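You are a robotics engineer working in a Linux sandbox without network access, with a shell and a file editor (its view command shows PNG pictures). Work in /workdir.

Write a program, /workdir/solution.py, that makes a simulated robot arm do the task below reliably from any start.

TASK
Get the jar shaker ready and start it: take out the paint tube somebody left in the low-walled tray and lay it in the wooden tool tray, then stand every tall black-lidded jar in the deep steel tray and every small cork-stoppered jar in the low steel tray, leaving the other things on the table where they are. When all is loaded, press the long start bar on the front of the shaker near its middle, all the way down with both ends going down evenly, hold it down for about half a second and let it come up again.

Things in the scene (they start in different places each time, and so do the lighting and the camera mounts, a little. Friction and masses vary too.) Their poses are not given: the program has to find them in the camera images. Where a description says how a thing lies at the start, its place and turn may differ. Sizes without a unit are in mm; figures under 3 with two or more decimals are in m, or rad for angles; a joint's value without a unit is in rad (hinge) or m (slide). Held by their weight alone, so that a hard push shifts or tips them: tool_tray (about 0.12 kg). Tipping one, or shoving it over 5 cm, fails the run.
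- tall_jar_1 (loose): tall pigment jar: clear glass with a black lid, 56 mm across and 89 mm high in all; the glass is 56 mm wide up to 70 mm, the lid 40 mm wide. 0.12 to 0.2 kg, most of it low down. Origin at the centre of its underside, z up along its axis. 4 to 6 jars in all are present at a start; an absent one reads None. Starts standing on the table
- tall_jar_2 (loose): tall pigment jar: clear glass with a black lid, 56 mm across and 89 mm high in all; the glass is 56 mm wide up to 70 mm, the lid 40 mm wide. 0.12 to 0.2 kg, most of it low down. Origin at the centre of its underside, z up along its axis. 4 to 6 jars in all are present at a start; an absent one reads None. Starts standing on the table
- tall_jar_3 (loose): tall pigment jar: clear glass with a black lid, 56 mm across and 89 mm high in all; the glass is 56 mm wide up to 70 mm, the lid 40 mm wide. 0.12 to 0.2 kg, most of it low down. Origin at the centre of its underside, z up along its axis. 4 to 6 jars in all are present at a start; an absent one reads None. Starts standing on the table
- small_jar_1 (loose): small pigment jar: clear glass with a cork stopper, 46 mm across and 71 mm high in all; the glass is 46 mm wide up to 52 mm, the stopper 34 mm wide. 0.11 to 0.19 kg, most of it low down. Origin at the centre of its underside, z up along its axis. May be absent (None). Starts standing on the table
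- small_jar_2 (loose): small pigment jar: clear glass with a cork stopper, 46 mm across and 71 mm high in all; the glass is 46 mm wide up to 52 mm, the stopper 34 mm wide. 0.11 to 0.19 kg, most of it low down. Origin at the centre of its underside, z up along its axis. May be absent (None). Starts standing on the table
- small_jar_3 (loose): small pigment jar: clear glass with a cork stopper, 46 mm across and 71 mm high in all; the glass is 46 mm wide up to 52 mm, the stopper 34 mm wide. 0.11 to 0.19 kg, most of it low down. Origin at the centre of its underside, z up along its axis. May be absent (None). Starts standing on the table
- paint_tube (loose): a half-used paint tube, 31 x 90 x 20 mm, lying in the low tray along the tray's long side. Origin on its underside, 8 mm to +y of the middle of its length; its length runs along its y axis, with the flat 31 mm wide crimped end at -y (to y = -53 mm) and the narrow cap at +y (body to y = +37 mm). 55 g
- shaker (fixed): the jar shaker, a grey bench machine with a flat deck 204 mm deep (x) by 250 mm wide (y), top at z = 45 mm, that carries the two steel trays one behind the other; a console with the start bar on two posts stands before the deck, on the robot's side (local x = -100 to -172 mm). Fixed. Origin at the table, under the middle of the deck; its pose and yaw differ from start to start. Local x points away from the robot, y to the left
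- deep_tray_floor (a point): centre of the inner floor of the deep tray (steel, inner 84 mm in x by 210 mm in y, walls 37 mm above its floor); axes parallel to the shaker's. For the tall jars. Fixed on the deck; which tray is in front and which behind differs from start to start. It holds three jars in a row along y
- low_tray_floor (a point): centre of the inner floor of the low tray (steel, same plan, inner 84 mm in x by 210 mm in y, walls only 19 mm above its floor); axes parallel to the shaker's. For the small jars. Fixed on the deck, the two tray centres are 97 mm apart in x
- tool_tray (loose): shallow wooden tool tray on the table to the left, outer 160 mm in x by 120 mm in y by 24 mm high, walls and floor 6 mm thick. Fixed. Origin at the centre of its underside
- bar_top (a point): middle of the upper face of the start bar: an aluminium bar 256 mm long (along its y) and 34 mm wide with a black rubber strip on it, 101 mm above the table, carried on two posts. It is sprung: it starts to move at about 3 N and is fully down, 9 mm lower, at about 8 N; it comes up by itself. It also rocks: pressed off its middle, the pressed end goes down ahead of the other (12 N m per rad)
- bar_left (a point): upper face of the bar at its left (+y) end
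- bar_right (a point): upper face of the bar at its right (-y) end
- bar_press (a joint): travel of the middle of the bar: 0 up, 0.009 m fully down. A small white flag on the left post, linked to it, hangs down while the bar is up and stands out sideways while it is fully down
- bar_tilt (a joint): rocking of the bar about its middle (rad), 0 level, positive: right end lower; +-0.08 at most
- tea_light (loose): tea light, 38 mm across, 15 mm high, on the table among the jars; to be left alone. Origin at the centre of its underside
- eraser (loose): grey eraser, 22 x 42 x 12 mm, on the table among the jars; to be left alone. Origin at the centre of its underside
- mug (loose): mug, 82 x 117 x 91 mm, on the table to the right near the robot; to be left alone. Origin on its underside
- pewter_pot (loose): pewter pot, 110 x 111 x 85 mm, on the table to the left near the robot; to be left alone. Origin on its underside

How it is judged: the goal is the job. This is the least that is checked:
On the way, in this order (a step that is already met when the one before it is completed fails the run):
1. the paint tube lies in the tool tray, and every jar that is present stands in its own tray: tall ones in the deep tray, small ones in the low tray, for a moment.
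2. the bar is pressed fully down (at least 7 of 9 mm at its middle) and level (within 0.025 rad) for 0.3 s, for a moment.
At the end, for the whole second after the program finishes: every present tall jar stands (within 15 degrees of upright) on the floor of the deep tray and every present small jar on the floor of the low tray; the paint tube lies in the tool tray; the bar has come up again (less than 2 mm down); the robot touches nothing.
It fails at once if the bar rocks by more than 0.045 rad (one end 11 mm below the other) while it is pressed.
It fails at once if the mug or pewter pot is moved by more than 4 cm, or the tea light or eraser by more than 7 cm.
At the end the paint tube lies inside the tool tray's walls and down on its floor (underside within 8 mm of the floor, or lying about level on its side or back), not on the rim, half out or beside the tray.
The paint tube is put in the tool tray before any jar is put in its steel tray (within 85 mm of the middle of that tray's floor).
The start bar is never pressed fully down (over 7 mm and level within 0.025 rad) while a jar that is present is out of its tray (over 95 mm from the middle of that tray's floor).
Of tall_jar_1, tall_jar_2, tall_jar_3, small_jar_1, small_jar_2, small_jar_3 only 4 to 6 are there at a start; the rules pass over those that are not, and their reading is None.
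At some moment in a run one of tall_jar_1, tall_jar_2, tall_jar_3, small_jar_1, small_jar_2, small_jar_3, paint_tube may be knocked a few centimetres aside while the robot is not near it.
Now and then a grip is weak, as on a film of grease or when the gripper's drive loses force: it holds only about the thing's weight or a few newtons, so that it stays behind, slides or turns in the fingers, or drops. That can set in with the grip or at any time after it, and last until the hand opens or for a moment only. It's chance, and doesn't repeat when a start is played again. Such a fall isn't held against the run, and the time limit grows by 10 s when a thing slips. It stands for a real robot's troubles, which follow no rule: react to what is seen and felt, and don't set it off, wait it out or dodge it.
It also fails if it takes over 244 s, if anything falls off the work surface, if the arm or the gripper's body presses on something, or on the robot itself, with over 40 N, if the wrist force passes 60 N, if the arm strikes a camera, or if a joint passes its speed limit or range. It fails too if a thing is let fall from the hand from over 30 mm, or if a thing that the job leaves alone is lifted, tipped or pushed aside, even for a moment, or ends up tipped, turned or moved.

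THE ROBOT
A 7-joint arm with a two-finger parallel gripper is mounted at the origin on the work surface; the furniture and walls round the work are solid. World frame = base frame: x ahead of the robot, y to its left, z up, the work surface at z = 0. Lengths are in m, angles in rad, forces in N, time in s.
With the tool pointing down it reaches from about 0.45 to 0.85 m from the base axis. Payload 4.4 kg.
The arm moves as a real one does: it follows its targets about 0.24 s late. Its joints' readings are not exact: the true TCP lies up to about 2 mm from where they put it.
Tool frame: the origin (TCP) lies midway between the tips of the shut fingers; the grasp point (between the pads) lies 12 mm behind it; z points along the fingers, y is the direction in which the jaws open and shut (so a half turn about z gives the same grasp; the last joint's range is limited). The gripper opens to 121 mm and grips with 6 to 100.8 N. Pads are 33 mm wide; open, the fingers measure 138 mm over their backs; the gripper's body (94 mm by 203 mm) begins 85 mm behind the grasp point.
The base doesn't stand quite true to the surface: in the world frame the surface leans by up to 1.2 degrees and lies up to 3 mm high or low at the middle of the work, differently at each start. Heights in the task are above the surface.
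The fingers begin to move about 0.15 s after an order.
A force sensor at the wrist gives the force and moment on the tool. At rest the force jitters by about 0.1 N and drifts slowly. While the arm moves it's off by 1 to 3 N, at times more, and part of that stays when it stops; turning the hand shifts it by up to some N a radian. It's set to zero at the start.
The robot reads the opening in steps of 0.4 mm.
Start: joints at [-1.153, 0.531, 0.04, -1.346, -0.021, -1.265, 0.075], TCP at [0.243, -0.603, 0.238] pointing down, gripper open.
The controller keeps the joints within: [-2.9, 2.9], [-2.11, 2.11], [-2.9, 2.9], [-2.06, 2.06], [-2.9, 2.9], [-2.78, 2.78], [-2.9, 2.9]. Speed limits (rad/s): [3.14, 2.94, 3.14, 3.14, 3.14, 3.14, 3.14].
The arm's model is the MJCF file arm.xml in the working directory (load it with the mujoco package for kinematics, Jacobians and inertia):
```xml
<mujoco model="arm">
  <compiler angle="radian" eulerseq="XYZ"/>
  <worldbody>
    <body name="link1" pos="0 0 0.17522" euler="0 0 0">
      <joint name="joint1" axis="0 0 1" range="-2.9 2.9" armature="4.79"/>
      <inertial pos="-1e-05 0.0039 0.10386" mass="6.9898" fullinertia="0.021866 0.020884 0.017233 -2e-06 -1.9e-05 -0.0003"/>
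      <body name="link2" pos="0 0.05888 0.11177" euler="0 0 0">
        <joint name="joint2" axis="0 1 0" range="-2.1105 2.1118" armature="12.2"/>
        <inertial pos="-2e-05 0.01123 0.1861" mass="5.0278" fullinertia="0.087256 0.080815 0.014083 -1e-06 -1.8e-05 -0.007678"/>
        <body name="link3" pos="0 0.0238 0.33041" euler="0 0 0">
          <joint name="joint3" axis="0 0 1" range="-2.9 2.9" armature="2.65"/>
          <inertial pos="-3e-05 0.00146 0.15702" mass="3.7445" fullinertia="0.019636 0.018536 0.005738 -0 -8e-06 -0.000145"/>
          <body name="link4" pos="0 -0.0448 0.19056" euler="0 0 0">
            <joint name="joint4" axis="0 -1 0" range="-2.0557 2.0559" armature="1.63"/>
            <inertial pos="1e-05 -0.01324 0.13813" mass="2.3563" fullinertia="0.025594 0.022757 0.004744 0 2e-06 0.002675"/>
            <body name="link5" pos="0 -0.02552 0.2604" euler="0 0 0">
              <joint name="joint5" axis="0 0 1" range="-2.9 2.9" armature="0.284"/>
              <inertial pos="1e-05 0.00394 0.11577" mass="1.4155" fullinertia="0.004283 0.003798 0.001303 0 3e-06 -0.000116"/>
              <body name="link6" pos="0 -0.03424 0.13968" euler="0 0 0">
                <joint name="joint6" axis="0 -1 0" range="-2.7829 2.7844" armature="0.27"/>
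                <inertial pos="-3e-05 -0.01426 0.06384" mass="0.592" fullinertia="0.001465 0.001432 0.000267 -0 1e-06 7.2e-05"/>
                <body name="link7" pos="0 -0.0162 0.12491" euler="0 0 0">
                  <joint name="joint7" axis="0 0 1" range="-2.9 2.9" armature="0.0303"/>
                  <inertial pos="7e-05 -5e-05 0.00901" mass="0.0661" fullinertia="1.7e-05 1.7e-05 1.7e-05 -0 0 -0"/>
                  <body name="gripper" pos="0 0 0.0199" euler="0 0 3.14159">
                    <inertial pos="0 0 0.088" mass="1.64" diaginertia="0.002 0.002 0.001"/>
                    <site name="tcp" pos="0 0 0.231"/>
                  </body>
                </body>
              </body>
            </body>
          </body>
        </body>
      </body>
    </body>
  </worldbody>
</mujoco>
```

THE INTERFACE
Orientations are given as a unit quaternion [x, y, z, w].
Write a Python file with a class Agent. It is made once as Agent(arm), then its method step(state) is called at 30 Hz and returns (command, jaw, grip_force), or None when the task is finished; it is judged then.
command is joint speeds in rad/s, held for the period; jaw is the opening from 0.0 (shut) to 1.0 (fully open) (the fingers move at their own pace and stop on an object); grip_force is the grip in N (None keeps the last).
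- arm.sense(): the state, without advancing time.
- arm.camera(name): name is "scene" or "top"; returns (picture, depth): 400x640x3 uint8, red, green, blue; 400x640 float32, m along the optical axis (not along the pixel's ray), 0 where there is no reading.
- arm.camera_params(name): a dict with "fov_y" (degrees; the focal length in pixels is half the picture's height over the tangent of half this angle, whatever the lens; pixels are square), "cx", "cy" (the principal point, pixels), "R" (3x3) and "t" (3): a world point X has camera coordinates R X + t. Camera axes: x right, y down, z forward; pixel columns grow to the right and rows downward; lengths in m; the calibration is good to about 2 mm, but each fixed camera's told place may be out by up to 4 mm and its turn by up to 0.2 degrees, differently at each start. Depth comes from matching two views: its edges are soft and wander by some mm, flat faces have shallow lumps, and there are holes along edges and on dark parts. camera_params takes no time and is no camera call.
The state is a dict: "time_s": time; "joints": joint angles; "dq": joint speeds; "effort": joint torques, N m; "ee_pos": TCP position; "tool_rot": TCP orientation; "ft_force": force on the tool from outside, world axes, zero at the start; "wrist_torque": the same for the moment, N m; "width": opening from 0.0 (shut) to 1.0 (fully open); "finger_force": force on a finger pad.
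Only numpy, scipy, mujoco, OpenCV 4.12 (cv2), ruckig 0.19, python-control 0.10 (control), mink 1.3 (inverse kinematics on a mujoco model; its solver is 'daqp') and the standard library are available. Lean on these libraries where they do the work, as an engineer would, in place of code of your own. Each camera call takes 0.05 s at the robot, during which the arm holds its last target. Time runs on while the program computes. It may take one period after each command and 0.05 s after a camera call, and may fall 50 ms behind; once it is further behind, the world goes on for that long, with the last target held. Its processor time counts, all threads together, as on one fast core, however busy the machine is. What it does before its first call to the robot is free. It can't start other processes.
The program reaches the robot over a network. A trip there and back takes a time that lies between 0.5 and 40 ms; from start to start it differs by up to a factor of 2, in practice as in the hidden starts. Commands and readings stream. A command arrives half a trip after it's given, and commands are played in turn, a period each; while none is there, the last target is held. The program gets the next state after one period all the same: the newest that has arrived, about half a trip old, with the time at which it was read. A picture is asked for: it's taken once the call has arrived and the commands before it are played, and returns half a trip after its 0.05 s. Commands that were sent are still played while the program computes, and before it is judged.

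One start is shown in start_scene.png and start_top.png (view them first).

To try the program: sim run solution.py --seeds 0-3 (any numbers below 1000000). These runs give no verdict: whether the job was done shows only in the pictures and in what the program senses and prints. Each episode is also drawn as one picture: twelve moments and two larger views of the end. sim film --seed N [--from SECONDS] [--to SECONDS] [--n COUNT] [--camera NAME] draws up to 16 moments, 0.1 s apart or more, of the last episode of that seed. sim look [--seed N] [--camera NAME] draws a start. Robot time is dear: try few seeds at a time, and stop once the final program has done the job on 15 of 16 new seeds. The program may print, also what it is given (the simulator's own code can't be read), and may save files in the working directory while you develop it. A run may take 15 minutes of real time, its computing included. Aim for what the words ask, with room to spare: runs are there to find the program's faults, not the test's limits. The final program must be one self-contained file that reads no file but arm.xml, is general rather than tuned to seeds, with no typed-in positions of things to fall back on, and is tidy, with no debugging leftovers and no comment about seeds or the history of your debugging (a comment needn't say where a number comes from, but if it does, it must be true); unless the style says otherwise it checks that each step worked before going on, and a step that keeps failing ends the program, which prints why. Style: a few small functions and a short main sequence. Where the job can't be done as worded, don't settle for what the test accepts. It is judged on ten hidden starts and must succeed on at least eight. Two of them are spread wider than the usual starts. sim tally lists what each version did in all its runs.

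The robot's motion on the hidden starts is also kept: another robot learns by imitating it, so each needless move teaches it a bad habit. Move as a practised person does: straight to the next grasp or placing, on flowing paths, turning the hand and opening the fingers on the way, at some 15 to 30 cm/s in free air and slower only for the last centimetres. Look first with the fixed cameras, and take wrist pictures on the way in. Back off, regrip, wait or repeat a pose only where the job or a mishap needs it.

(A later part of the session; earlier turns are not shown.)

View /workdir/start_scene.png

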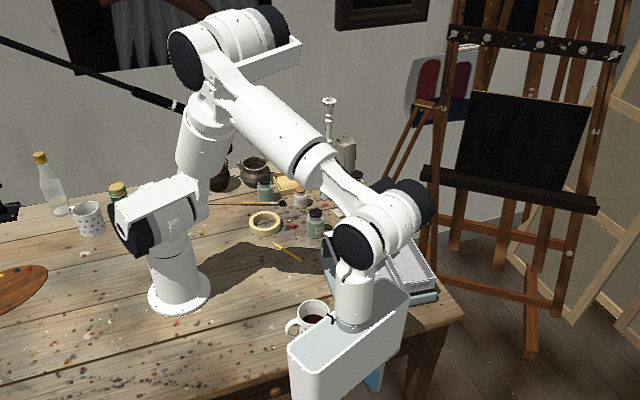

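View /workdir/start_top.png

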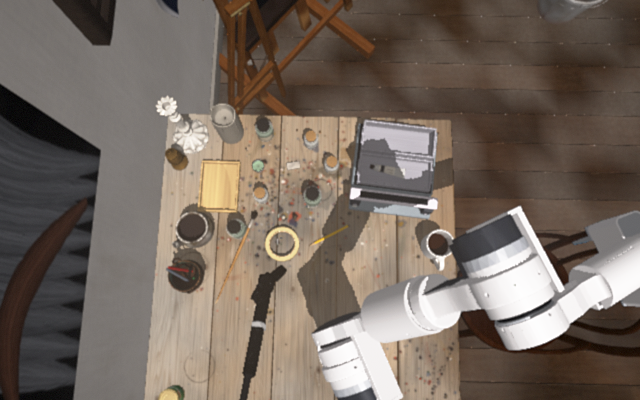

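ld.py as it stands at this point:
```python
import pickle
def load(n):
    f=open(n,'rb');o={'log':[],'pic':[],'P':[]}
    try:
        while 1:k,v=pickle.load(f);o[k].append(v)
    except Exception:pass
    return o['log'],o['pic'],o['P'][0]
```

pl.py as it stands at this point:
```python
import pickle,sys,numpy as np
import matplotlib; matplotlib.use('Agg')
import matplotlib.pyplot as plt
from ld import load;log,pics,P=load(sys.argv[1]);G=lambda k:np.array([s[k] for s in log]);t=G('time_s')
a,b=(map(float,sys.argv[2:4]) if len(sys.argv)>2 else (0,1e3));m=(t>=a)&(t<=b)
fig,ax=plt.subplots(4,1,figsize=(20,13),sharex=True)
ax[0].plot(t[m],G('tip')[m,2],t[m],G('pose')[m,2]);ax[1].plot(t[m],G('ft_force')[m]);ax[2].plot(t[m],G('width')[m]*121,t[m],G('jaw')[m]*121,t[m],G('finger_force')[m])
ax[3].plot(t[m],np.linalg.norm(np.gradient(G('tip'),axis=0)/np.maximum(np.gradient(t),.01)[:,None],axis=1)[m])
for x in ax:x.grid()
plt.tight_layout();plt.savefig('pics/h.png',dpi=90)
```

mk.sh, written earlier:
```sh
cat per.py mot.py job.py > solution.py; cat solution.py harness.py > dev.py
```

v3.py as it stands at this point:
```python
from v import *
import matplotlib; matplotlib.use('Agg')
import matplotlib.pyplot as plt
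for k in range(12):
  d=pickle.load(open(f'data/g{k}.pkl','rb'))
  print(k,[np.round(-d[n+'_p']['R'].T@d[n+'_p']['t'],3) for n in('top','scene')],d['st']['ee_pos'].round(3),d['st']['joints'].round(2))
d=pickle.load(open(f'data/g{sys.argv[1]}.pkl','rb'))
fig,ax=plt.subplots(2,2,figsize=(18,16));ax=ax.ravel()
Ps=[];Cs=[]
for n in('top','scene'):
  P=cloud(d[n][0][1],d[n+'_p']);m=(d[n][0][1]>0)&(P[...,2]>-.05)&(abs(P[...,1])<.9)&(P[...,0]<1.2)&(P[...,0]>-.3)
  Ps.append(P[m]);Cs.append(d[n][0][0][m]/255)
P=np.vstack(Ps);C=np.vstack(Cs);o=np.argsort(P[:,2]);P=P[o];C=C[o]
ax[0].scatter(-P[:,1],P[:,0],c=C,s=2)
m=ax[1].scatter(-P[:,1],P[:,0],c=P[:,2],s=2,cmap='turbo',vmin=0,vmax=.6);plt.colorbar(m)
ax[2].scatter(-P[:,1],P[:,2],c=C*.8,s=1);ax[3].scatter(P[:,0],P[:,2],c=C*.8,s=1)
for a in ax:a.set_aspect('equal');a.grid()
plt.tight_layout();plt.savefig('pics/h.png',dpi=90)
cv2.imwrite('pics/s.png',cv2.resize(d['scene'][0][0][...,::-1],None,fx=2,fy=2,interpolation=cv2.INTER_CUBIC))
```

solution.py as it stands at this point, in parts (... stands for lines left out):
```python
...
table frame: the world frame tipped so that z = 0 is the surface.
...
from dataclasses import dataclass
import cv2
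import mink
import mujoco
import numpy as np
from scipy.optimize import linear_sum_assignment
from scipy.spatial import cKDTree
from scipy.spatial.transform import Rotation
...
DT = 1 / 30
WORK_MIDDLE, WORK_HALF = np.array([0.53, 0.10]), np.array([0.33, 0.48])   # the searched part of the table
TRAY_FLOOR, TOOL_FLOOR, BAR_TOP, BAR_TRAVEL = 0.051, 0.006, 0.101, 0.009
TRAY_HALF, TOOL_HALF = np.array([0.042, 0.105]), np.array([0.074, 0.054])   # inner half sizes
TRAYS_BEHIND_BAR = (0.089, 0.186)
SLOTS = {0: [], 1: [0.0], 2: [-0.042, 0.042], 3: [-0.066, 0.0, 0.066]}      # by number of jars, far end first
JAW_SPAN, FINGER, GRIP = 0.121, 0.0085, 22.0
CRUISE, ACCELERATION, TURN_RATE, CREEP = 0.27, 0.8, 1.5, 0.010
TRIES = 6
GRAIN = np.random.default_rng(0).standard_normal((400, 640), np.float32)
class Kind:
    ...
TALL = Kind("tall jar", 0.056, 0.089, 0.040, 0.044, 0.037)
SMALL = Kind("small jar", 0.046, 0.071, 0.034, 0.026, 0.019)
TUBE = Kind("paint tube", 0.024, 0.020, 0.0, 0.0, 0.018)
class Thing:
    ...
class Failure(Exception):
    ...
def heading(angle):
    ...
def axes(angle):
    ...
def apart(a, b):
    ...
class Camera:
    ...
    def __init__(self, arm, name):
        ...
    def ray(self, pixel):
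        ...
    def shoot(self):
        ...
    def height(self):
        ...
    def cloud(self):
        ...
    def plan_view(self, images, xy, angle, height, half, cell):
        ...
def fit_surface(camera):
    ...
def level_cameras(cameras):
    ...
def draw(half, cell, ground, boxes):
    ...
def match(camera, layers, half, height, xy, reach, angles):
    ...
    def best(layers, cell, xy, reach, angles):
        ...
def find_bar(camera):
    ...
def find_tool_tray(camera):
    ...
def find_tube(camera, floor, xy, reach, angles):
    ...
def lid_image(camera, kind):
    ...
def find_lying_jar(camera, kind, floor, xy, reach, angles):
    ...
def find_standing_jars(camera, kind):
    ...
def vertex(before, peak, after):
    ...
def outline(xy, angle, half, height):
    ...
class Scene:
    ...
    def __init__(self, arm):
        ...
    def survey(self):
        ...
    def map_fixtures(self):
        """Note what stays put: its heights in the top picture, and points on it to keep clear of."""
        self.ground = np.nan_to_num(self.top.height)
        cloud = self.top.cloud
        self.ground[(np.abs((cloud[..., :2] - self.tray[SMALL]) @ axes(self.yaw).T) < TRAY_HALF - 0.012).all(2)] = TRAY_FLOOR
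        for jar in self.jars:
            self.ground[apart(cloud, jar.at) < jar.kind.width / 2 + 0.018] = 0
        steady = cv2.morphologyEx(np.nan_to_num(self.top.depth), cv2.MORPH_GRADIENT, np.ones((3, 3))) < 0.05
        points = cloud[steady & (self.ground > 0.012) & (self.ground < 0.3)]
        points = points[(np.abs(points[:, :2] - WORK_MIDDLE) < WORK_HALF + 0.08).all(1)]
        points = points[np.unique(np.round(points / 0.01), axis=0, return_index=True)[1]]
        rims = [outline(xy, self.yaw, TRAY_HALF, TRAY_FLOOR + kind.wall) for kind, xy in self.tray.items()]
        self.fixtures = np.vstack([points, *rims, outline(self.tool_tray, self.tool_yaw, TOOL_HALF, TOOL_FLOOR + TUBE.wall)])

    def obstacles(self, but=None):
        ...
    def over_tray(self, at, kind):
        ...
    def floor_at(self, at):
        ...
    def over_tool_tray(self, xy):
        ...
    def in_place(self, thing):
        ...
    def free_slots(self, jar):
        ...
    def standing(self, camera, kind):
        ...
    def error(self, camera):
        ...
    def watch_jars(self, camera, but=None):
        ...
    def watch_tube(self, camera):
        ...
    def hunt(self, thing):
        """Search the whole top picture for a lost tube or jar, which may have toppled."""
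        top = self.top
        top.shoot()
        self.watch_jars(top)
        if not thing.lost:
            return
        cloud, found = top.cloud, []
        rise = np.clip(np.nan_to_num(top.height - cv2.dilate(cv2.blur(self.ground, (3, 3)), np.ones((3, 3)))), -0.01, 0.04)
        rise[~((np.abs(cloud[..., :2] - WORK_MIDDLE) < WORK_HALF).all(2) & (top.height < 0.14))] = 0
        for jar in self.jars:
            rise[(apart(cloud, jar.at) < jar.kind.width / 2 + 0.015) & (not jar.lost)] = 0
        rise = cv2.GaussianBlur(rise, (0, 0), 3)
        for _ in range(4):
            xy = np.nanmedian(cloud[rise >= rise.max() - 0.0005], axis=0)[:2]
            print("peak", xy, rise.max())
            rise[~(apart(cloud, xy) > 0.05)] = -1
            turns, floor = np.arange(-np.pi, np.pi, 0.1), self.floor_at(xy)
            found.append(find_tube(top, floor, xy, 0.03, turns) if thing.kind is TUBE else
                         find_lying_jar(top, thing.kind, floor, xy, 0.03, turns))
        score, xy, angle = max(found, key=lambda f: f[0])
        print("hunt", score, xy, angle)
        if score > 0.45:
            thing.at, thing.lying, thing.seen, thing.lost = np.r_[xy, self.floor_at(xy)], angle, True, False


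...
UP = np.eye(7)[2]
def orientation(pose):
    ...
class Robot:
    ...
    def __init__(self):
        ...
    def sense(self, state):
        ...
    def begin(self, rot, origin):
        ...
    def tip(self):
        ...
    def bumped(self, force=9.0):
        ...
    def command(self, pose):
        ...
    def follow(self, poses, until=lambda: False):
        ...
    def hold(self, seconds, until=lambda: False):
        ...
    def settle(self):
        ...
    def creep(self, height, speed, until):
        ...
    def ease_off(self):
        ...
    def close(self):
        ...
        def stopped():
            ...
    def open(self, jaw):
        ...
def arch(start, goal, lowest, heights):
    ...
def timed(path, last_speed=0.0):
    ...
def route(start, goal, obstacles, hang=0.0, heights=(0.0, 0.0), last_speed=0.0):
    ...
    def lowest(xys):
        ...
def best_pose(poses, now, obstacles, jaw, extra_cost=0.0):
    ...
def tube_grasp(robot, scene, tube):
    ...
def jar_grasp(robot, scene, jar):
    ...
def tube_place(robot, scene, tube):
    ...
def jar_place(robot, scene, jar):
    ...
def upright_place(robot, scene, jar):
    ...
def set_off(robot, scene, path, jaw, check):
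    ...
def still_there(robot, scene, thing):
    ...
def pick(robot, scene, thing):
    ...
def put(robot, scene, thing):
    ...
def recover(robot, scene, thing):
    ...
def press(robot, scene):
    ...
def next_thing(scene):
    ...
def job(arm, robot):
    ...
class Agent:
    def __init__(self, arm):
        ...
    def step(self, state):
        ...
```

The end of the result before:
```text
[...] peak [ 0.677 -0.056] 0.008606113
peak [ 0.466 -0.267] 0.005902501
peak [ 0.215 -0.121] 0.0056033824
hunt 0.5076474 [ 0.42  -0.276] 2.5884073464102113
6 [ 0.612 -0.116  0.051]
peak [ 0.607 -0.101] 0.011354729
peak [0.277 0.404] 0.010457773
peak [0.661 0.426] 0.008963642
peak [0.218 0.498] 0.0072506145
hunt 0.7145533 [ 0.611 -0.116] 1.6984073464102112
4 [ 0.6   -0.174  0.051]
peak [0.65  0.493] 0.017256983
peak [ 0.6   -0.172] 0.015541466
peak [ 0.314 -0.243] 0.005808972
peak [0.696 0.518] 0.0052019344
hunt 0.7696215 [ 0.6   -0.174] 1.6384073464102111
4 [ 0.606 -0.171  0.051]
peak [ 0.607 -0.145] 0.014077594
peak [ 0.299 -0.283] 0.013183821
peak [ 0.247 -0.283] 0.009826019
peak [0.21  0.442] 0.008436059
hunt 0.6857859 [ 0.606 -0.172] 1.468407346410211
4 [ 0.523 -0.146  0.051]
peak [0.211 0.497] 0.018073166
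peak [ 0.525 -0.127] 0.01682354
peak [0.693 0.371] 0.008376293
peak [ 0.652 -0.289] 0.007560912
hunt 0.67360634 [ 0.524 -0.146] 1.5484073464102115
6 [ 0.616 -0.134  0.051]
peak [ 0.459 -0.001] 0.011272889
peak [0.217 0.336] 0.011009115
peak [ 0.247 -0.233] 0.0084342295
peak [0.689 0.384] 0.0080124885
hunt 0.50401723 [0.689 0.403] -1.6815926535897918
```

```bash
cd /workdir; python - <<'E'
s=open('solution.py').read()
a=s.index("        cloud, found = top.cloud, []");b=s.index("        print(\"hunt\"")
s=s[:a]+'''        cloud, spots = top.cloud, [thing.at[:2]]
        change = np.abs(top.grey - self.first_grey) * np.clip(np.nan_to_num(top.height - self.ground) + 0.005, 0, 0.04)
        change[~((np.abs(cloud[..., :2] - WORK_MIDDLE) < WORK_HALF).all(2) & (top.height < 0.14))] = 0
        for jar in self.jars:
            change[(apart(cloud, jar.at) < jar.kind.width / 2 + 0.015) & (not jar.lost)] = 0
        change = cv2.GaussianBlur(change, (0, 0), 4) * np.isfinite(top.depth)
        for _ in range(3):
            spots.append(cloud.reshape(-1, 3)[change.argmax(), :2])
            change[apart(cloud, spots[-1]) < 0.06] = 0
        turns = np.arange(-np.pi, np.pi, 0.1)
        found = [find_tube(top, self.floor_at(xy), xy, 0.045, turns) if thing.kind is TUBE else
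                 find_lying_jar(top, thing.kind, self.floor_at(xy), xy, 0.035, turns) for xy in spots]
        print(spots, found)
        score, xy, angle = max(found, key=lambda f: f[0])
'''+s[b:]
s=s.replace("self.ground = np.nan_to_num(self.top.height)\n","self.first_grey, self.ground = self.top.grey, np.nan_to_num(self.top.height)\n")
s=s.replace("""        self.ground[(np.abs((cloud[..., :2] - self.tray[SMALL]) @ axes(self.yaw).T) < TRAY_HALF - 0.012).all(2)] = TRAY_FLOOR
""","")
s=s.replace("if score > 0.45:\n            thing.at","if score > 0.53:\n            thing.at")
open('solution.py','w').write(s)
E
sh mk.sh; sim run dev.py --seeds 1-4 | sed 's/array//g'
```

```text
seed 1: ran (108.77 s, 0.57 s of it while the program computed)
  peaks (forces smoothed over 0.04 s; joint_speed as a share of its limit): {'wrist_N': 17.45, 'joint_speed': 0.56}
  printed:
    LOG runs/8b2f8b.pk
    0.0 pick paint tube [ 0.612 -0.116  0.051] 1.7007963267948956 [ 0.611 -0.113  0.073 -1.441  0.     0.     0.   ]
    3.3 tube scene 0.3957053 [-0.032 -0.025] 0.5399999999999996
    5.6 floor [ 0.612 -0.113  0.049]
    6.1 width 0.024091107992073976 False
    11.3 put True [ 0.     0.    -0.002] 0.024091107992073976 [ 0.409  0.479  0.006 -0.05   0.     0.     1.416]
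    11.3 moved []
    11.6 pick small jar [0.438 0.062 0.   ] None [ 0.438  0.062  0.026  1.05   0.2    0.    -0.072]
    12.1 tube scene 0.6758127 [ 0.003 -0.009] -0.1499999999999999
    15.9 width 0.04447589167767503 False
    19.2 put True [ 0.001 -0.     0.002] 0.04447589167767503 [ 0.619 -0.171  0.075  1.701  0.2    0.     0.   ]
    19.2 moved []
    19.4 pick small jar [0.613 0.143 0.   ] None [0.613 0.143 0.026 1.65  0.    0.    0.151]
    23.0 width 0.04447589167767503 False
    25.9 put True [ 0.001 -0.     0.002] 0.04447589167767503 [ 0.61  -0.106  0.075  1.701  0.     0.     0.   ]
    26.0 moved []
    26.2 pick tall jar [0.48  0.185 0.   ] None [0.48  0.185 0.044 1.65  0.    0.    0.232]
    29.8 width 0.054112334874504626 False
    32.9 put True [ 0.001 -0.     0.003] 0.054112334874504626 [ 0.523 -0.184  0.093  1.701  0.     0.     0.   ]
    33.0 moved []
    33.2 pick tall jar [0.547 0.254 0.   ] None [0.547 0.254 0.044 1.65  0.    0.    0.537]
    37.2 width 0.05448296730515191 False
    40.7 put True [ 0.001 -0.     0.003] 0.05448296730515191 [ 0.514 -0.119  0.093  1.701  0.     0.     0.   ]
    40.8 moved [Thing(kind=Kind(name='small jar', width=0.046, height=0.071, lid=0.034, grip=0.026, wall=0.019), at=([0.467, 0.399, 0.   ]), lying=None, seen=True, lost=False, tries=0)]
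    41.0 pick tall jar [0.412 0.251 0.   ] None [ 0.412  0.251  0.044  1.65   0.     0.    -0.102]
    44.8 width 0.05448296730515191 False
    48.0 put True [ 0.001 -0.     0.002] 0.05448296730515191 [ 0.505 -0.053  0.093  1.701  0.     0.     0.   ]
    48.1 moved []
    48.3 pick small jar [0.467 0.399 0.   ] None [0.467 0.399 0.026 1.65  0.    0.    1.047]
    51.5 not there Thing(kind=Kind(name='small jar', width=0.046, height=0.071, lid=0.034, grip=0.026, wall=0.019), at=([0.467, 0.399, 0.   ]), lying=None, seen=False, lost=True, tries=1)
    57.6 pick small jar [0.467 0.399 0.   ] None [0.467 0.399 0.026 1.65  0.    0.    1.047]
    62.8 not there Thing(kind=Kind(name='small jar', width=0.046, height=0.071, lid=0.034, grip=0.026, wall=0.019), at=([0.467, 0.399, 0.   ]), lying=None, seen=False, lost=True, tries=2)
    68.9 pick small jar [0.467 0.399 0.   ] None [0.467 0.399 0.026 1.65  0.    0.    1.047]
    74.0 not there Thing(kind=Kind(name='small jar', width=0.046, height=0.071, lid=0.034, grip=0.026, wall=0.019), at=([0.467, 0.399, 0.   ]), lying=None, seen=False, lost=True, tries=3)
    80.2 pick small jar [0.467 0.399 0.   ] None [0.467 0.399 0.026 1.65  0.    0.    1.047]
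    85.3 not there Thing(kind=Kind(name='small jar', width=0.046, height=0.071, lid=0.034, grip=0.026, wall=0.019), at=([0.467, 0.399, 0.   ]), lying=None, seen=False, lost=True, tries=4)
    91.4 pick small jar [0.467 0.399 0.   ] None [0.467 0.399 0.026 1.65  0.    0.    1.047]
    96.6 not there Thing(kind=Kind(name='small jar', width=0.046, height=0.071, lid=0.034, grip=0.026, wall=0.019), at=([0.467, 0.399, 0.   ]), lying=None, seen=False, lost=True, tries=5)
    102.7 pick small jar [0.467 0.399 0.   ] None [0.467 0.399 0.026 1.65  0.    0.    1.047]
    Traceback (most recent call last):
      File "/workdir/dev.py", line 833, in step
        try: r=super().step(st)
               ~~~~~~~~~~~~^^^^
      File "/workdir/dev.py", line 794, in step
        return next(self.commands, None)
      File "/workdir/dev.py", line 812, in _after
        try: yield from job
             ^^^^^^^^^^^^^^
      File "/workdir/dev.py", line 779, in job
        if (yield from pick(robot, scene, thing)):
            ^^^^^^^^^^^^^^^^^^^^^^^^^^^^^^^^^^^^
      File "/workdir/dev.py", line 653, in pick
        if (kind is TUBE or thing.lying is None) and not (yield from still_there(robot, scene, thing)):
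                                                          ^^^^^^^^^^^^^^^^^^^^^^^^^^^^^^^^^^^^^^^^^^^
      File "/workdir/dev.py", line 629, in still_there
        scene.side.shoot()
        ~~~~~~~~~~~~~~~~^^
      File "/workdir/dev.py", line 92, in shoot
        rgb, depth = self.arm.camera(self.name)
                     ~~~~~~~~~~~~~~~^^^^^^^^^^^
      File "/workdir/dev.py", line 806, in camera
        r=s.a.camera(n); pickle.dump(('pic',(s.ag.t,n,r)),s.ag.f); s.ag.f.flush(); return r
                         ~~~~~~~~~~~^^^^^^^^^^^^^^^^^^^^^^^^^^^^^
    OSError: [Errno 27] File too large
seed 2: ran (49.67 s, 0.53 s of it while the program computed)
  peaks (forces smoothed over 0.04 s; joint_speed as a share of its limit): {'wrist_N': 26.96, 'joint_speed': 0.24}
  printed:
    LOG runs/c2a4ec.pk
    0.0 pick paint tube [ 0.606 -0.171  0.051] 1.4607963267948958 [ 0.607 -0.168  0.073 -1.681  0.     0.     0.   ]
    3.1 tube scene 0.48893112 [0.005 0.004] 0.1599999999999997
    5.4 floor [ 0.607 -0.169  0.049]
    5.9 width 0.024461740422721267 False
    11.1 put True [-0.     0.    -0.002] 0.024461740422721267 [ 0.404  0.436  0.006 -0.02   0.     0.     1.022]
    11.2 moved []
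    11.4 pick tall jar [0.534 0.138 0.   ] None [ 0.534  0.138  0.044 -0.75   0.     0.     0.132]
    12.0 tube scene 0.57296765 [ 0.007 -0.009] -0.009999999999999787
    15.1 width 0.05448296730515191 False
    18.4 put True [ 0.    -0.     0.002] 0.05448296730515191 [ 0.509 -0.199  0.093 -1.681  0.     0.     0.   ]
    18.5 moved []
    18.7 pick tall jar [0.625 0.127 0.   ] None [ 0.625  0.127  0.044 -1.5    0.     0.     0.095]
    22.4 width 0.05448296730515191 False
    25.1 put True [ 0.    -0.     0.002] 0.05448296730515191 [ 0.518 -0.115  0.093 -1.681  0.     0.     0.   ]
    25.1 moved []
    25.4 pick small jar [0.667 0.205 0.   ] None [ 0.667  0.205  0.026 -1.5    0.     0.     0.367]
    29.0 width 0.04484652410832232 False
    32.2 put True [ 0.    -0.     0.003] 0.04484652410832232 [ 0.605 -0.209  0.075 -1.681  0.     0.     0.   ]
    32.3 moved []
    32.5 pick small jar [0.505 0.21  0.   ] None [ 0.505  0.21   0.026 -1.35   0.     0.     0.385]
    36.5 width 0.04447589167767503 False
    39.5 put True [ 0.    -0.     0.002] 0.04447589167767503 [ 0.614 -0.126  0.075 -1.681  0.     0.     0.   ]
    39.6 moved []
    43.6 press 0.10096180772441404 [ 0.424 -0.147  0.092] 13.199754763591857 [ 0.423 -0.147  0.104 -1.681  0.    -0.04  -0.094]
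    44.0 held [ 0.424 -0.147  0.092] 21.07434087554192
    45.4 FINISHED
    48.3 AUDIT tall jar 2 [([5.0, -39.0], 0.051), ([5.0, 42.0], 0.051)]
    48.3 AUDIT small jar 2 [([5.0, 43.0], 0.051), ([5.0, -43.0], 0.051)]
    48.3 AUDIT tube 0.64618564 [-0.009  0.036] 3.04 side err [-0.005  0.004  0.   ]
seed 3: ran (61.04 s, 0.78 s of it while the program computed)
  peaks (forces smoothed over 0.04 s; joint_speed as a share of its limit): {'wrist_N': 24.26, 'joint_speed': 0.75}
  printed:
    LOG runs/69af7b.pk
    0.0 pick paint tube [ 0.6   -0.174  0.051] 1.630796326794896 [ 0.601 -0.171  0.073 -1.511  0.     0.     0.   ]
    3.1 tube scene 0.4221261 [0.001 0.004] -0.1399999999999999
    5.3 floor [ 0.601 -0.172  0.05 ]
    5.8 width 0.024832372853368558 False
    10.5 put True [0.    0.    0.001] 0.024832372853368558 [0.389 0.394 0.006 0.03  0.    0.12  0.242]
    10.5 moved []
    10.8 pick tall jar [0.436 0.113 0.   ] None [ 0.436  0.113  0.044  0.3    0.1    0.    -0.048]
    11.3 tube scene 0.44086322 [-0.001 -0.009] 0.13999999999999968
    11.7 tube scene 0.46225303 [ 0.057 -0.038] -0.040000000000000036
    11.9 tube scene 0.47914624 [ 0.029 -0.004] 0.2599999999999998
    16.7 [([0.389, 0.394]), ([0.371, 0.387]), ([0.348, 0.459]), ([0.408, 0.465])] [(np.float32(0.7295909), ([0.388, 0.388]), np.float64(-3.101592653589793)), (np.float32(0.7330674), ([0.388, 0.388]), np.float64(-3.101592653589793)), (np.float32(0.43706813), ([0.358, 0.446]), np.float64(2.4984073464102114)), (np.float32(0.46946865), ([0.411, 0.446]), np.float64(2.1984073464102116))]
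    16.7 hunt 0.7330674 [0.388 0.388] -3.101592653589793
    16.7 pick tall jar [0.436 0.113 0.   ] None [ 0.436  0.113  0.044 -0.3    0.1    0.    -0.104]
    20.6 not there Thing(kind=Kind(name='tall jar', width=0.056, height=0.089, lid=0.04, grip=0.044, wall=0.037), at=([0.436, 0.113, 0.   ]), lying=None, seen=False, lost=True, tries=2)
    21.4 pick tall jar [0.433 0.109 0.   ] None [ 0.433  0.109  0.044 -0.     0.1    0.    -0.104]
    23.6 width 0.05448296730515191 False
    27.1 put True [ 0.    -0.     0.001] 0.05448296730515191 [ 0.506 -0.215  0.094 -1.551  0.1    0.     0.   ]
    27.1 moved []
    27.3 pick small jar [0.475 0.204 0.   ] None [ 0.475  0.204  0.026 -1.35   0.     0.     0.22 ]
    31.3 width 0.04484652410832232 False
    34.8 put True [ 0.    -0.     0.001] 0.04484652410832232 [ 0.603 -0.213  0.076 -1.551  0.     0.     0.   ]
    34.8 moved []
    35.1 pick small jar [0.658 0.245 0.   ] None [ 0.658  0.245  0.026 -1.35   0.     0.     0.507]
    39.2 width 0.04447589167767503 False
    42.5 put True [ 0.    -0.     0.001] 0.04447589167767503 [ 0.601 -0.129  0.076 -1.551  0.     0.     0.   ]
    42.6 moved []
    42.8 pick tall jar [0.529 0.399 0.   ] None [ 0.529  0.399  0.044 -0.75   0.     0.     1.045]
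    47.3 width 0.053000437582562746 False
    51.4 put True [ 0. -0.  0.] 0.053000437582562746 [ 0.504 -0.131  0.094 -1.551  0.     0.     0.   ]
    51.5 moved []
    55.0 press 0.1011263259827367 [ 0.415 -0.175  0.092] 13.147824249372723 [ 0.415 -0.175  0.105 -1.551  0.    -0.04  -0.081]
    55.5 held [ 0.415 -0.175  0.092] 22.622777126010043
    56.9 FINISHED
    59.7 AUDIT tall jar 2 [([1.0, 39.0], 0.051), ([1.0, -49.0], 0.051)]
    59.7 AUDIT small jar 2 [([1.0, -43.0], 0.051), ([1.0, 40.0], 0.051)]
    59.7 AUDIT tube 0.59513617 [-0.026  0.035] 3.09 side err [-0.001  0.005  0.   ]
seed 4: ran (50.18 s, 0.67 s of it while the program computed)
  peaks (forces smoothed over 0.04 s; joint_speed as a share of its limit): {'wrist_N': 21.74, 'joint_speed': 0.37}
  printed:
    LOG runs/eece13.pk
    0.0 pick paint tube [ 0.523 -0.146  0.051] 1.5307963267948959 [ 0.524 -0.143  0.073 -1.611  0.     0.     0.   ]
    3.2 tube scene 0.36363637 [ 0.068 -0.024] 0.6599999999999999
    5.1 floor [ 0.524 -0.143  0.053]
    5.6 width 0.024832372853368558 False
    10.0 put True [0.    0.    0.003] 0.024461740422721267 [ 0.427  0.416  0.006 -0.05   0.     0.     1.044]
    10.0 moved []
    10.3 pick small jar [0.432 0.098 0.   ] None [0.432 0.098 0.026 0.3   0.2   0.    0.   ]
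    10.8 tube scene 0.65863895 [-0.006 -0.013] -0.1299999999999999
    13.9 width 0.04447589167767503 False
    17.9 put True [ 0.    -0.    -0.002] 0.04447589167767503 [ 0.517 -0.209  0.079 -1.691  0.2    0.     0.   ]
    18.0 moved []
    18.2 pick small jar [0.507 0.12  0.   ] None [ 0.507  0.12   0.026 -1.2    0.     0.     0.071]
    21.8 width 0.04484652410832232 False
    25.2 put True [ 0.    -0.    -0.002] 0.04484652410832232 [ 0.525 -0.143  0.079 -1.691  0.     0.     0.   ]
    25.3 moved []
    25.5 pick tall jar [0.597 0.156 0.   ] None [ 0.597  0.156  0.044 -1.5    0.     0.     0.197]
    29.0 width 0.05448296730515191 False
    32.4 put True [ 0.    -0.    -0.003] 0.05448296730515191 [ 0.621 -0.155  0.097 -1.691  0.     0.     0.   ]
    32.4 moved []
    32.7 pick small jar [0.419 0.203 0.   ] None [ 0.419  0.203  0.026 -0.45   0.1    0.    -0.084]
    36.7 width 0.04447589167767503 False
    40.4 put True [ 0.    -0.    -0.002] 0.04447589167767503 [ 0.533 -0.078  0.079 -1.691  0.1    0.     0.   ]
    40.5 moved []
    44.0 press 0.10430199180173255 [ 0.435 -0.133  0.095] 15.676215884567073 [ 0.435 -0.132  0.108 -1.691  0.    -0.04  -0.007]
    44.5 held [ 0.435 -0.133  0.095] 21.040690167807163
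    45.9 FINISHED
    48.8 AUDIT tall jar 1 [([-3.0, -0.0], 0.051)]
    48.8 AUDIT small jar 3 [([-6.0, -70.0], 0.051), ([-5.0, -2.0], 0.051), ([-5.0, 62.0], 0.051)]
    48.8 AUDIT tube 0.6622641 [-0.01  -0.003] 3.12 side err [0.001 0.006 0.   ]
seed 1 drawn, picture: /workdir/pics/film_19_1.png
seed 2 drawn, picture: /workdir/pics/film_19_2.png
seed 3 drawn, picture: /workdir/pics/film_19_3.png
seed 4 drawn, picture: /workdir/pics/film_19_4.png
4 run
```

```bash
cd /workdir; cat > sh.py <<'E'
from ld import load
import sys,cv2,numpy as np
ims=[]
for a in sys.argv[1:]:
    n,t,*c=a.split(':');c=c[0] if c else 'scene';log,pics,P=load(f'runs/{n}.pk')
    p=min([p for p in pics if p[1]==c],key=lambda p:abs(p[0]-float(t)))
    im=p[2][0][110:310,240:460,::-1] if c=='scene' else p[2][0][80:300,170:470,::-1]
    im=cv2.resize(im,(528,480 ),interpolation=cv2.INTER_CUBIC);cv2.putText(im,'%s %.1f'%(n,p[0]),(5,20),0,.6,(0,255,255),2);ims.append(im)
while len(ims)%3:ims.append(ims[0]*0)
cv2.imwrite('pics/s.png',np.vstack([np.hstack(ims[i:i+3]) for i in range(0,len(ims),3)]))
E
python sh.py 8b2f8b:3.3 8b2f8b:51.5 eece13:3.2 69af7b:11.3 69af7b:11.9 69af7b:20.2 69af7b:20.6 69af7b:60:top c2a4ec:49:top
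```

View /workdir/pics/s.png

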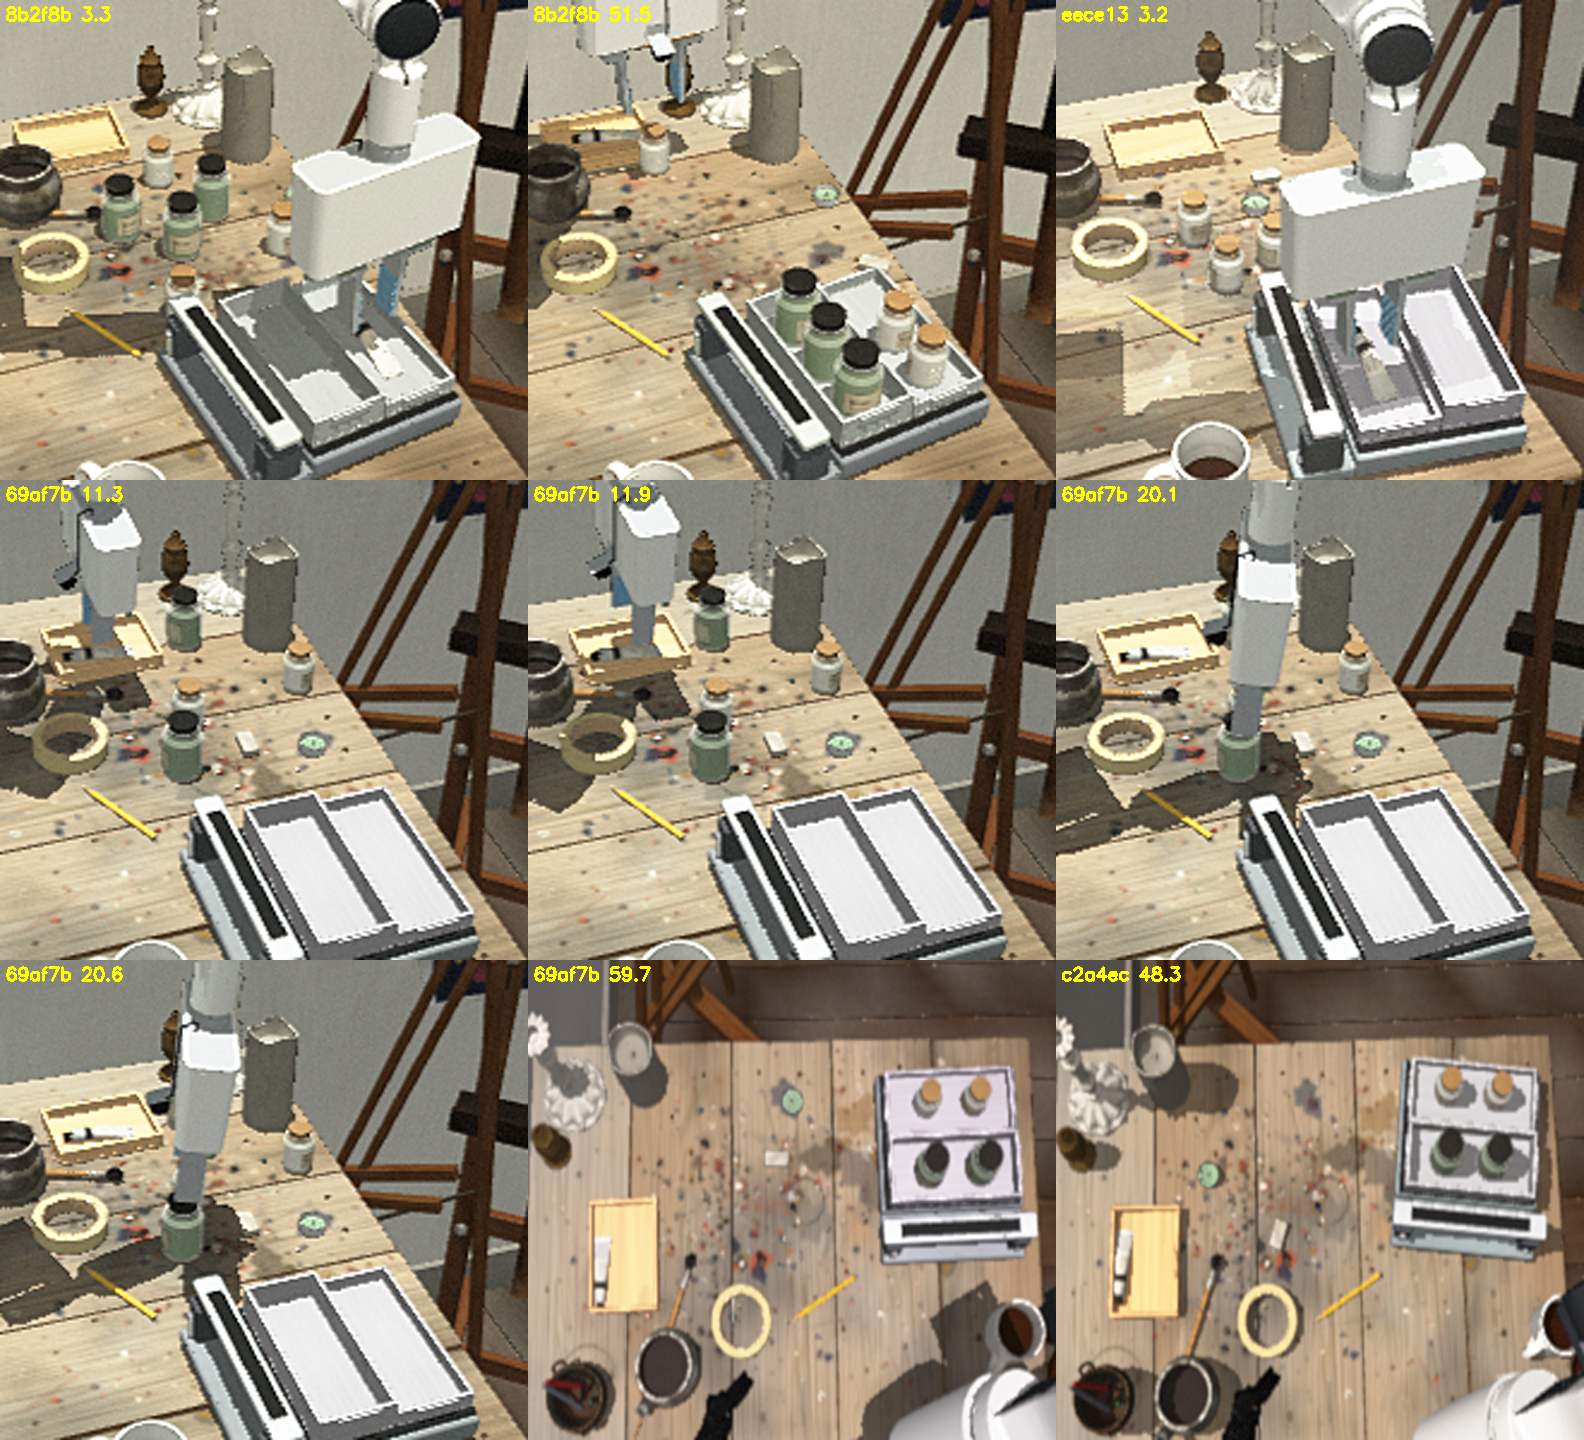

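```bash
cd /workdir; python - <<'E'
from ld import load
import numpy as np
np.set_printoptions(precision=2,suppress=True,linewidth=200)
for n in('69af7b','8b2f8b','eece13'):
    log,_,_=load(f'runs/{n}.pk');c=np.array([s['cmd'] for s in log]);j=np.r_[0,abs(np.diff(c,axis=0)).max(1)]
    for i in np.flatnonzero((abs(c).max(1)>1.5))[:24:2]:print(n,round(log[i]['time_s'],2),c[i],log[i]['pose'],log[i]['joints'])
E
python pl.py runs/69af7b.pk 21 58
```

View /workdir/pics/h.png

```text
69af7b 12.32 [ 0.86 -0.12 -1.53 -0.03  0.85 -0.12 -0.86] [ 0.38  0.31  0.11 -0.02  0.01  0.1   0.21] [ 0.6   0.42  0.21 -1.98 -0.02 -0.67  0.76]
69af7b 12.39 [ 0.92 -0.05 -1.61 -0.01  0.85 -0.14 -0.87] [ 0.38  0.29  0.11 -0.04  0.01  0.1   0.2 ] [ 0.59  0.4   0.21 -1.99 -0.01 -0.67  0.75]
69af7b 12.46 [ 0.92  0.01 -1.62 -0.    0.83 -0.17 -0.87] [ 0.38  0.28  0.12 -0.06  0.01  0.1   0.2 ] [ 0.6   0.39  0.17 -2.    0.02 -0.68  0.73]
69af7b 12.53 [ 0.9   0.07 -1.62 -0.    0.82 -0.2  -0.86] [ 0.38  0.26  0.12 -0.08  0.01  0.09  0.2 ] [ 0.63  0.37  0.11 -2.    0.05 -0.68  0.69]
69af7b 12.59 [ 0.86  0.12 -1.61 -0.    0.81 -0.22 -0.87] [ 0.37  0.24  0.13 -0.11  0.01  0.09  0.19] [ 0.67  0.36  0.03 -2.01  0.1  -0.69  0.65]
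69af7b 12.66 [ 0.81  0.19 -1.59 -0.    0.82 -0.26 -0.9 ] [ 0.37  0.23  0.13 -0.13  0.01  0.09  0.19] [ 0.72  0.36 -0.06 -2.01  0.15 -0.7   0.6 ]
69af7b 12.72 [ 0.75  0.25 -1.57 -0.    0.84 -0.3  -0.94] [ 0.37  0.21  0.13 -0.15  0.01  0.09  0.19] [ 0.77  0.36 -0.16 -2.01  0.2  -0.71  0.55]
69af7b 12.79 [ 0.67  0.33 -1.56 -0.    0.87 -0.35 -1.  ] [ 0.37  0.19  0.14 -0.17  0.01  0.09  0.18] [ 0.83  0.36 -0.26 -2.01  0.25 -0.72  0.49]
69af7b 12.86 [ 0.56  0.43 -1.54 -0.    0.92 -0.42 -1.08] [ 0.36  0.17  0.14 -0.19  0.01  0.08  0.18] [ 0.88  0.37 -0.36 -2.01  0.3  -0.74  0.43]
69af7b 12.93 [ 0.42  0.53 -1.51 -0.    0.96 -0.5  -1.18] [ 0.36  0.16  0.14 -0.21  0.01  0.08  0.18] [ 0.94  0.38 -0.47 -2.02  0.36 -0.76  0.37]
69af7b 13.16 [-0.27  1.   -1.4  -0.    1.07 -0.98 -1.57] [ 0.35  0.1   0.16 -0.29  0.01  0.07  0.17] [ 1.09  0.46 -0.83 -2.02  0.57 -0.84  0.13]
69af7b 13.22 [-0.52  1.14 -1.37 -0.    1.05 -1.16 -1.65] [ 0.35  0.08  0.16 -0.31  0.01  0.07  0.16] [ 1.11  0.49 -0.93 -2.02  0.63 -0.88  0.05]
8b2f8b 53.23 [ 0.69 -0.37 -1.5  -0.06  0.65  0.16 -0.47] [ 0.43  0.24  0.16  1.19 -0.    0.    0.88] [-0.05  0.38  0.95 -1.95 -0.35 -1.   -0.32]
8b2f8b 53.3 [ 0.84 -0.29 -1.64 -0.01  0.61  0.1  -0.45] [ 0.43  0.22  0.17  1.15 -0.    0.    0.87] [-0.07  0.35  0.93 -1.97 -0.32 -0.99 -0.32]
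8b2f8b 53.37 [ 0.83 -0.22 -1.59 -0.    0.53  0.06 -0.38] [ 0.42  0.21  0.17  1.11 -0.    0.    0.85] [-0.08  0.33  0.9  -1.98 -0.29 -0.98 -0.32]
8b2f8b 53.43 [ 0.78 -0.17 -1.51 -0.    0.46  0.03 -0.31] [ 0.42  0.19  0.17  1.06 -0.    0.    0.84] [-0.07  0.3   0.85 -2.   -0.25 -0.97 -0.33]
8b2f8b 55.1 [-1.56 -0.09  1.04  0.   -0.14 -0.08  0.21] [ 0.33 -0.19  0.22 -0.03 -0.    0.01  0.45] [-0.02  0.13 -0.26 -2.01  0.05 -1.01 -0.46]
8b2f8b 55.17 [-1.63 -0.08  1.14  0.   -0.14 -0.08  0.23] [ 0.33 -0.21  0.22 -0.07 -0.    0.01  0.44] [-0.1   0.12 -0.22 -2.01  0.04 -1.02 -0.45]
8b2f8b 55.23 [-1.7  -0.07  1.24  0.   -0.13 -0.08  0.26] [ 0.33 -0.22  0.22 -0.12 -0.01  0.01  0.42] [-0.19  0.12 -0.17 -2.01  0.03 -1.02 -0.44]
8b2f8b 55.3 [-1.76 -0.06  1.34  0.   -0.13 -0.08  0.29] [ 0.32 -0.24  0.22 -0.16 -0.01  0.01  0.4 ] [-0.29  0.11 -0.11 -2.01  0.02 -1.03 -0.42]
8b2f8b 55.37 [-1.83 -0.05  1.44  0.   -0.12 -0.08  0.33] [ 0.32 -0.25  0.23 -0.2  -0.01  0.01  0.39] [-0.39  0.1  -0.04 -2.01  0.01 -1.04 -0.41]
8b2f8b 59.16 [ 1.53 -0.01 -1.24 -0.08  0.22  0.12 -0.47] [ 0.31 -0.3   0.2  -0.32 -0.01  0.01  0.35] [-1.03  0.21  0.28 -1.92 -0.06 -1.03 -0.22]
8b2f8b 59.23 [ 1.78  0.05 -1.49 -0.02  0.26  0.11 -0.49] [ 0.31 -0.28  0.2  -0.28 -0.01  0.01  0.36] [-1.02  0.19  0.3  -1.95 -0.06 -1.02 -0.24]
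8b2f8b 59.29 [ 1.81  0.09 -1.48 -0.    0.28  0.11 -0.47] [ 0.32 -0.26  0.19 -0.23 -0.01  0.01  0.38] [-0.99  0.18  0.3  -1.97 -0.06 -1.01 -0.25]
```

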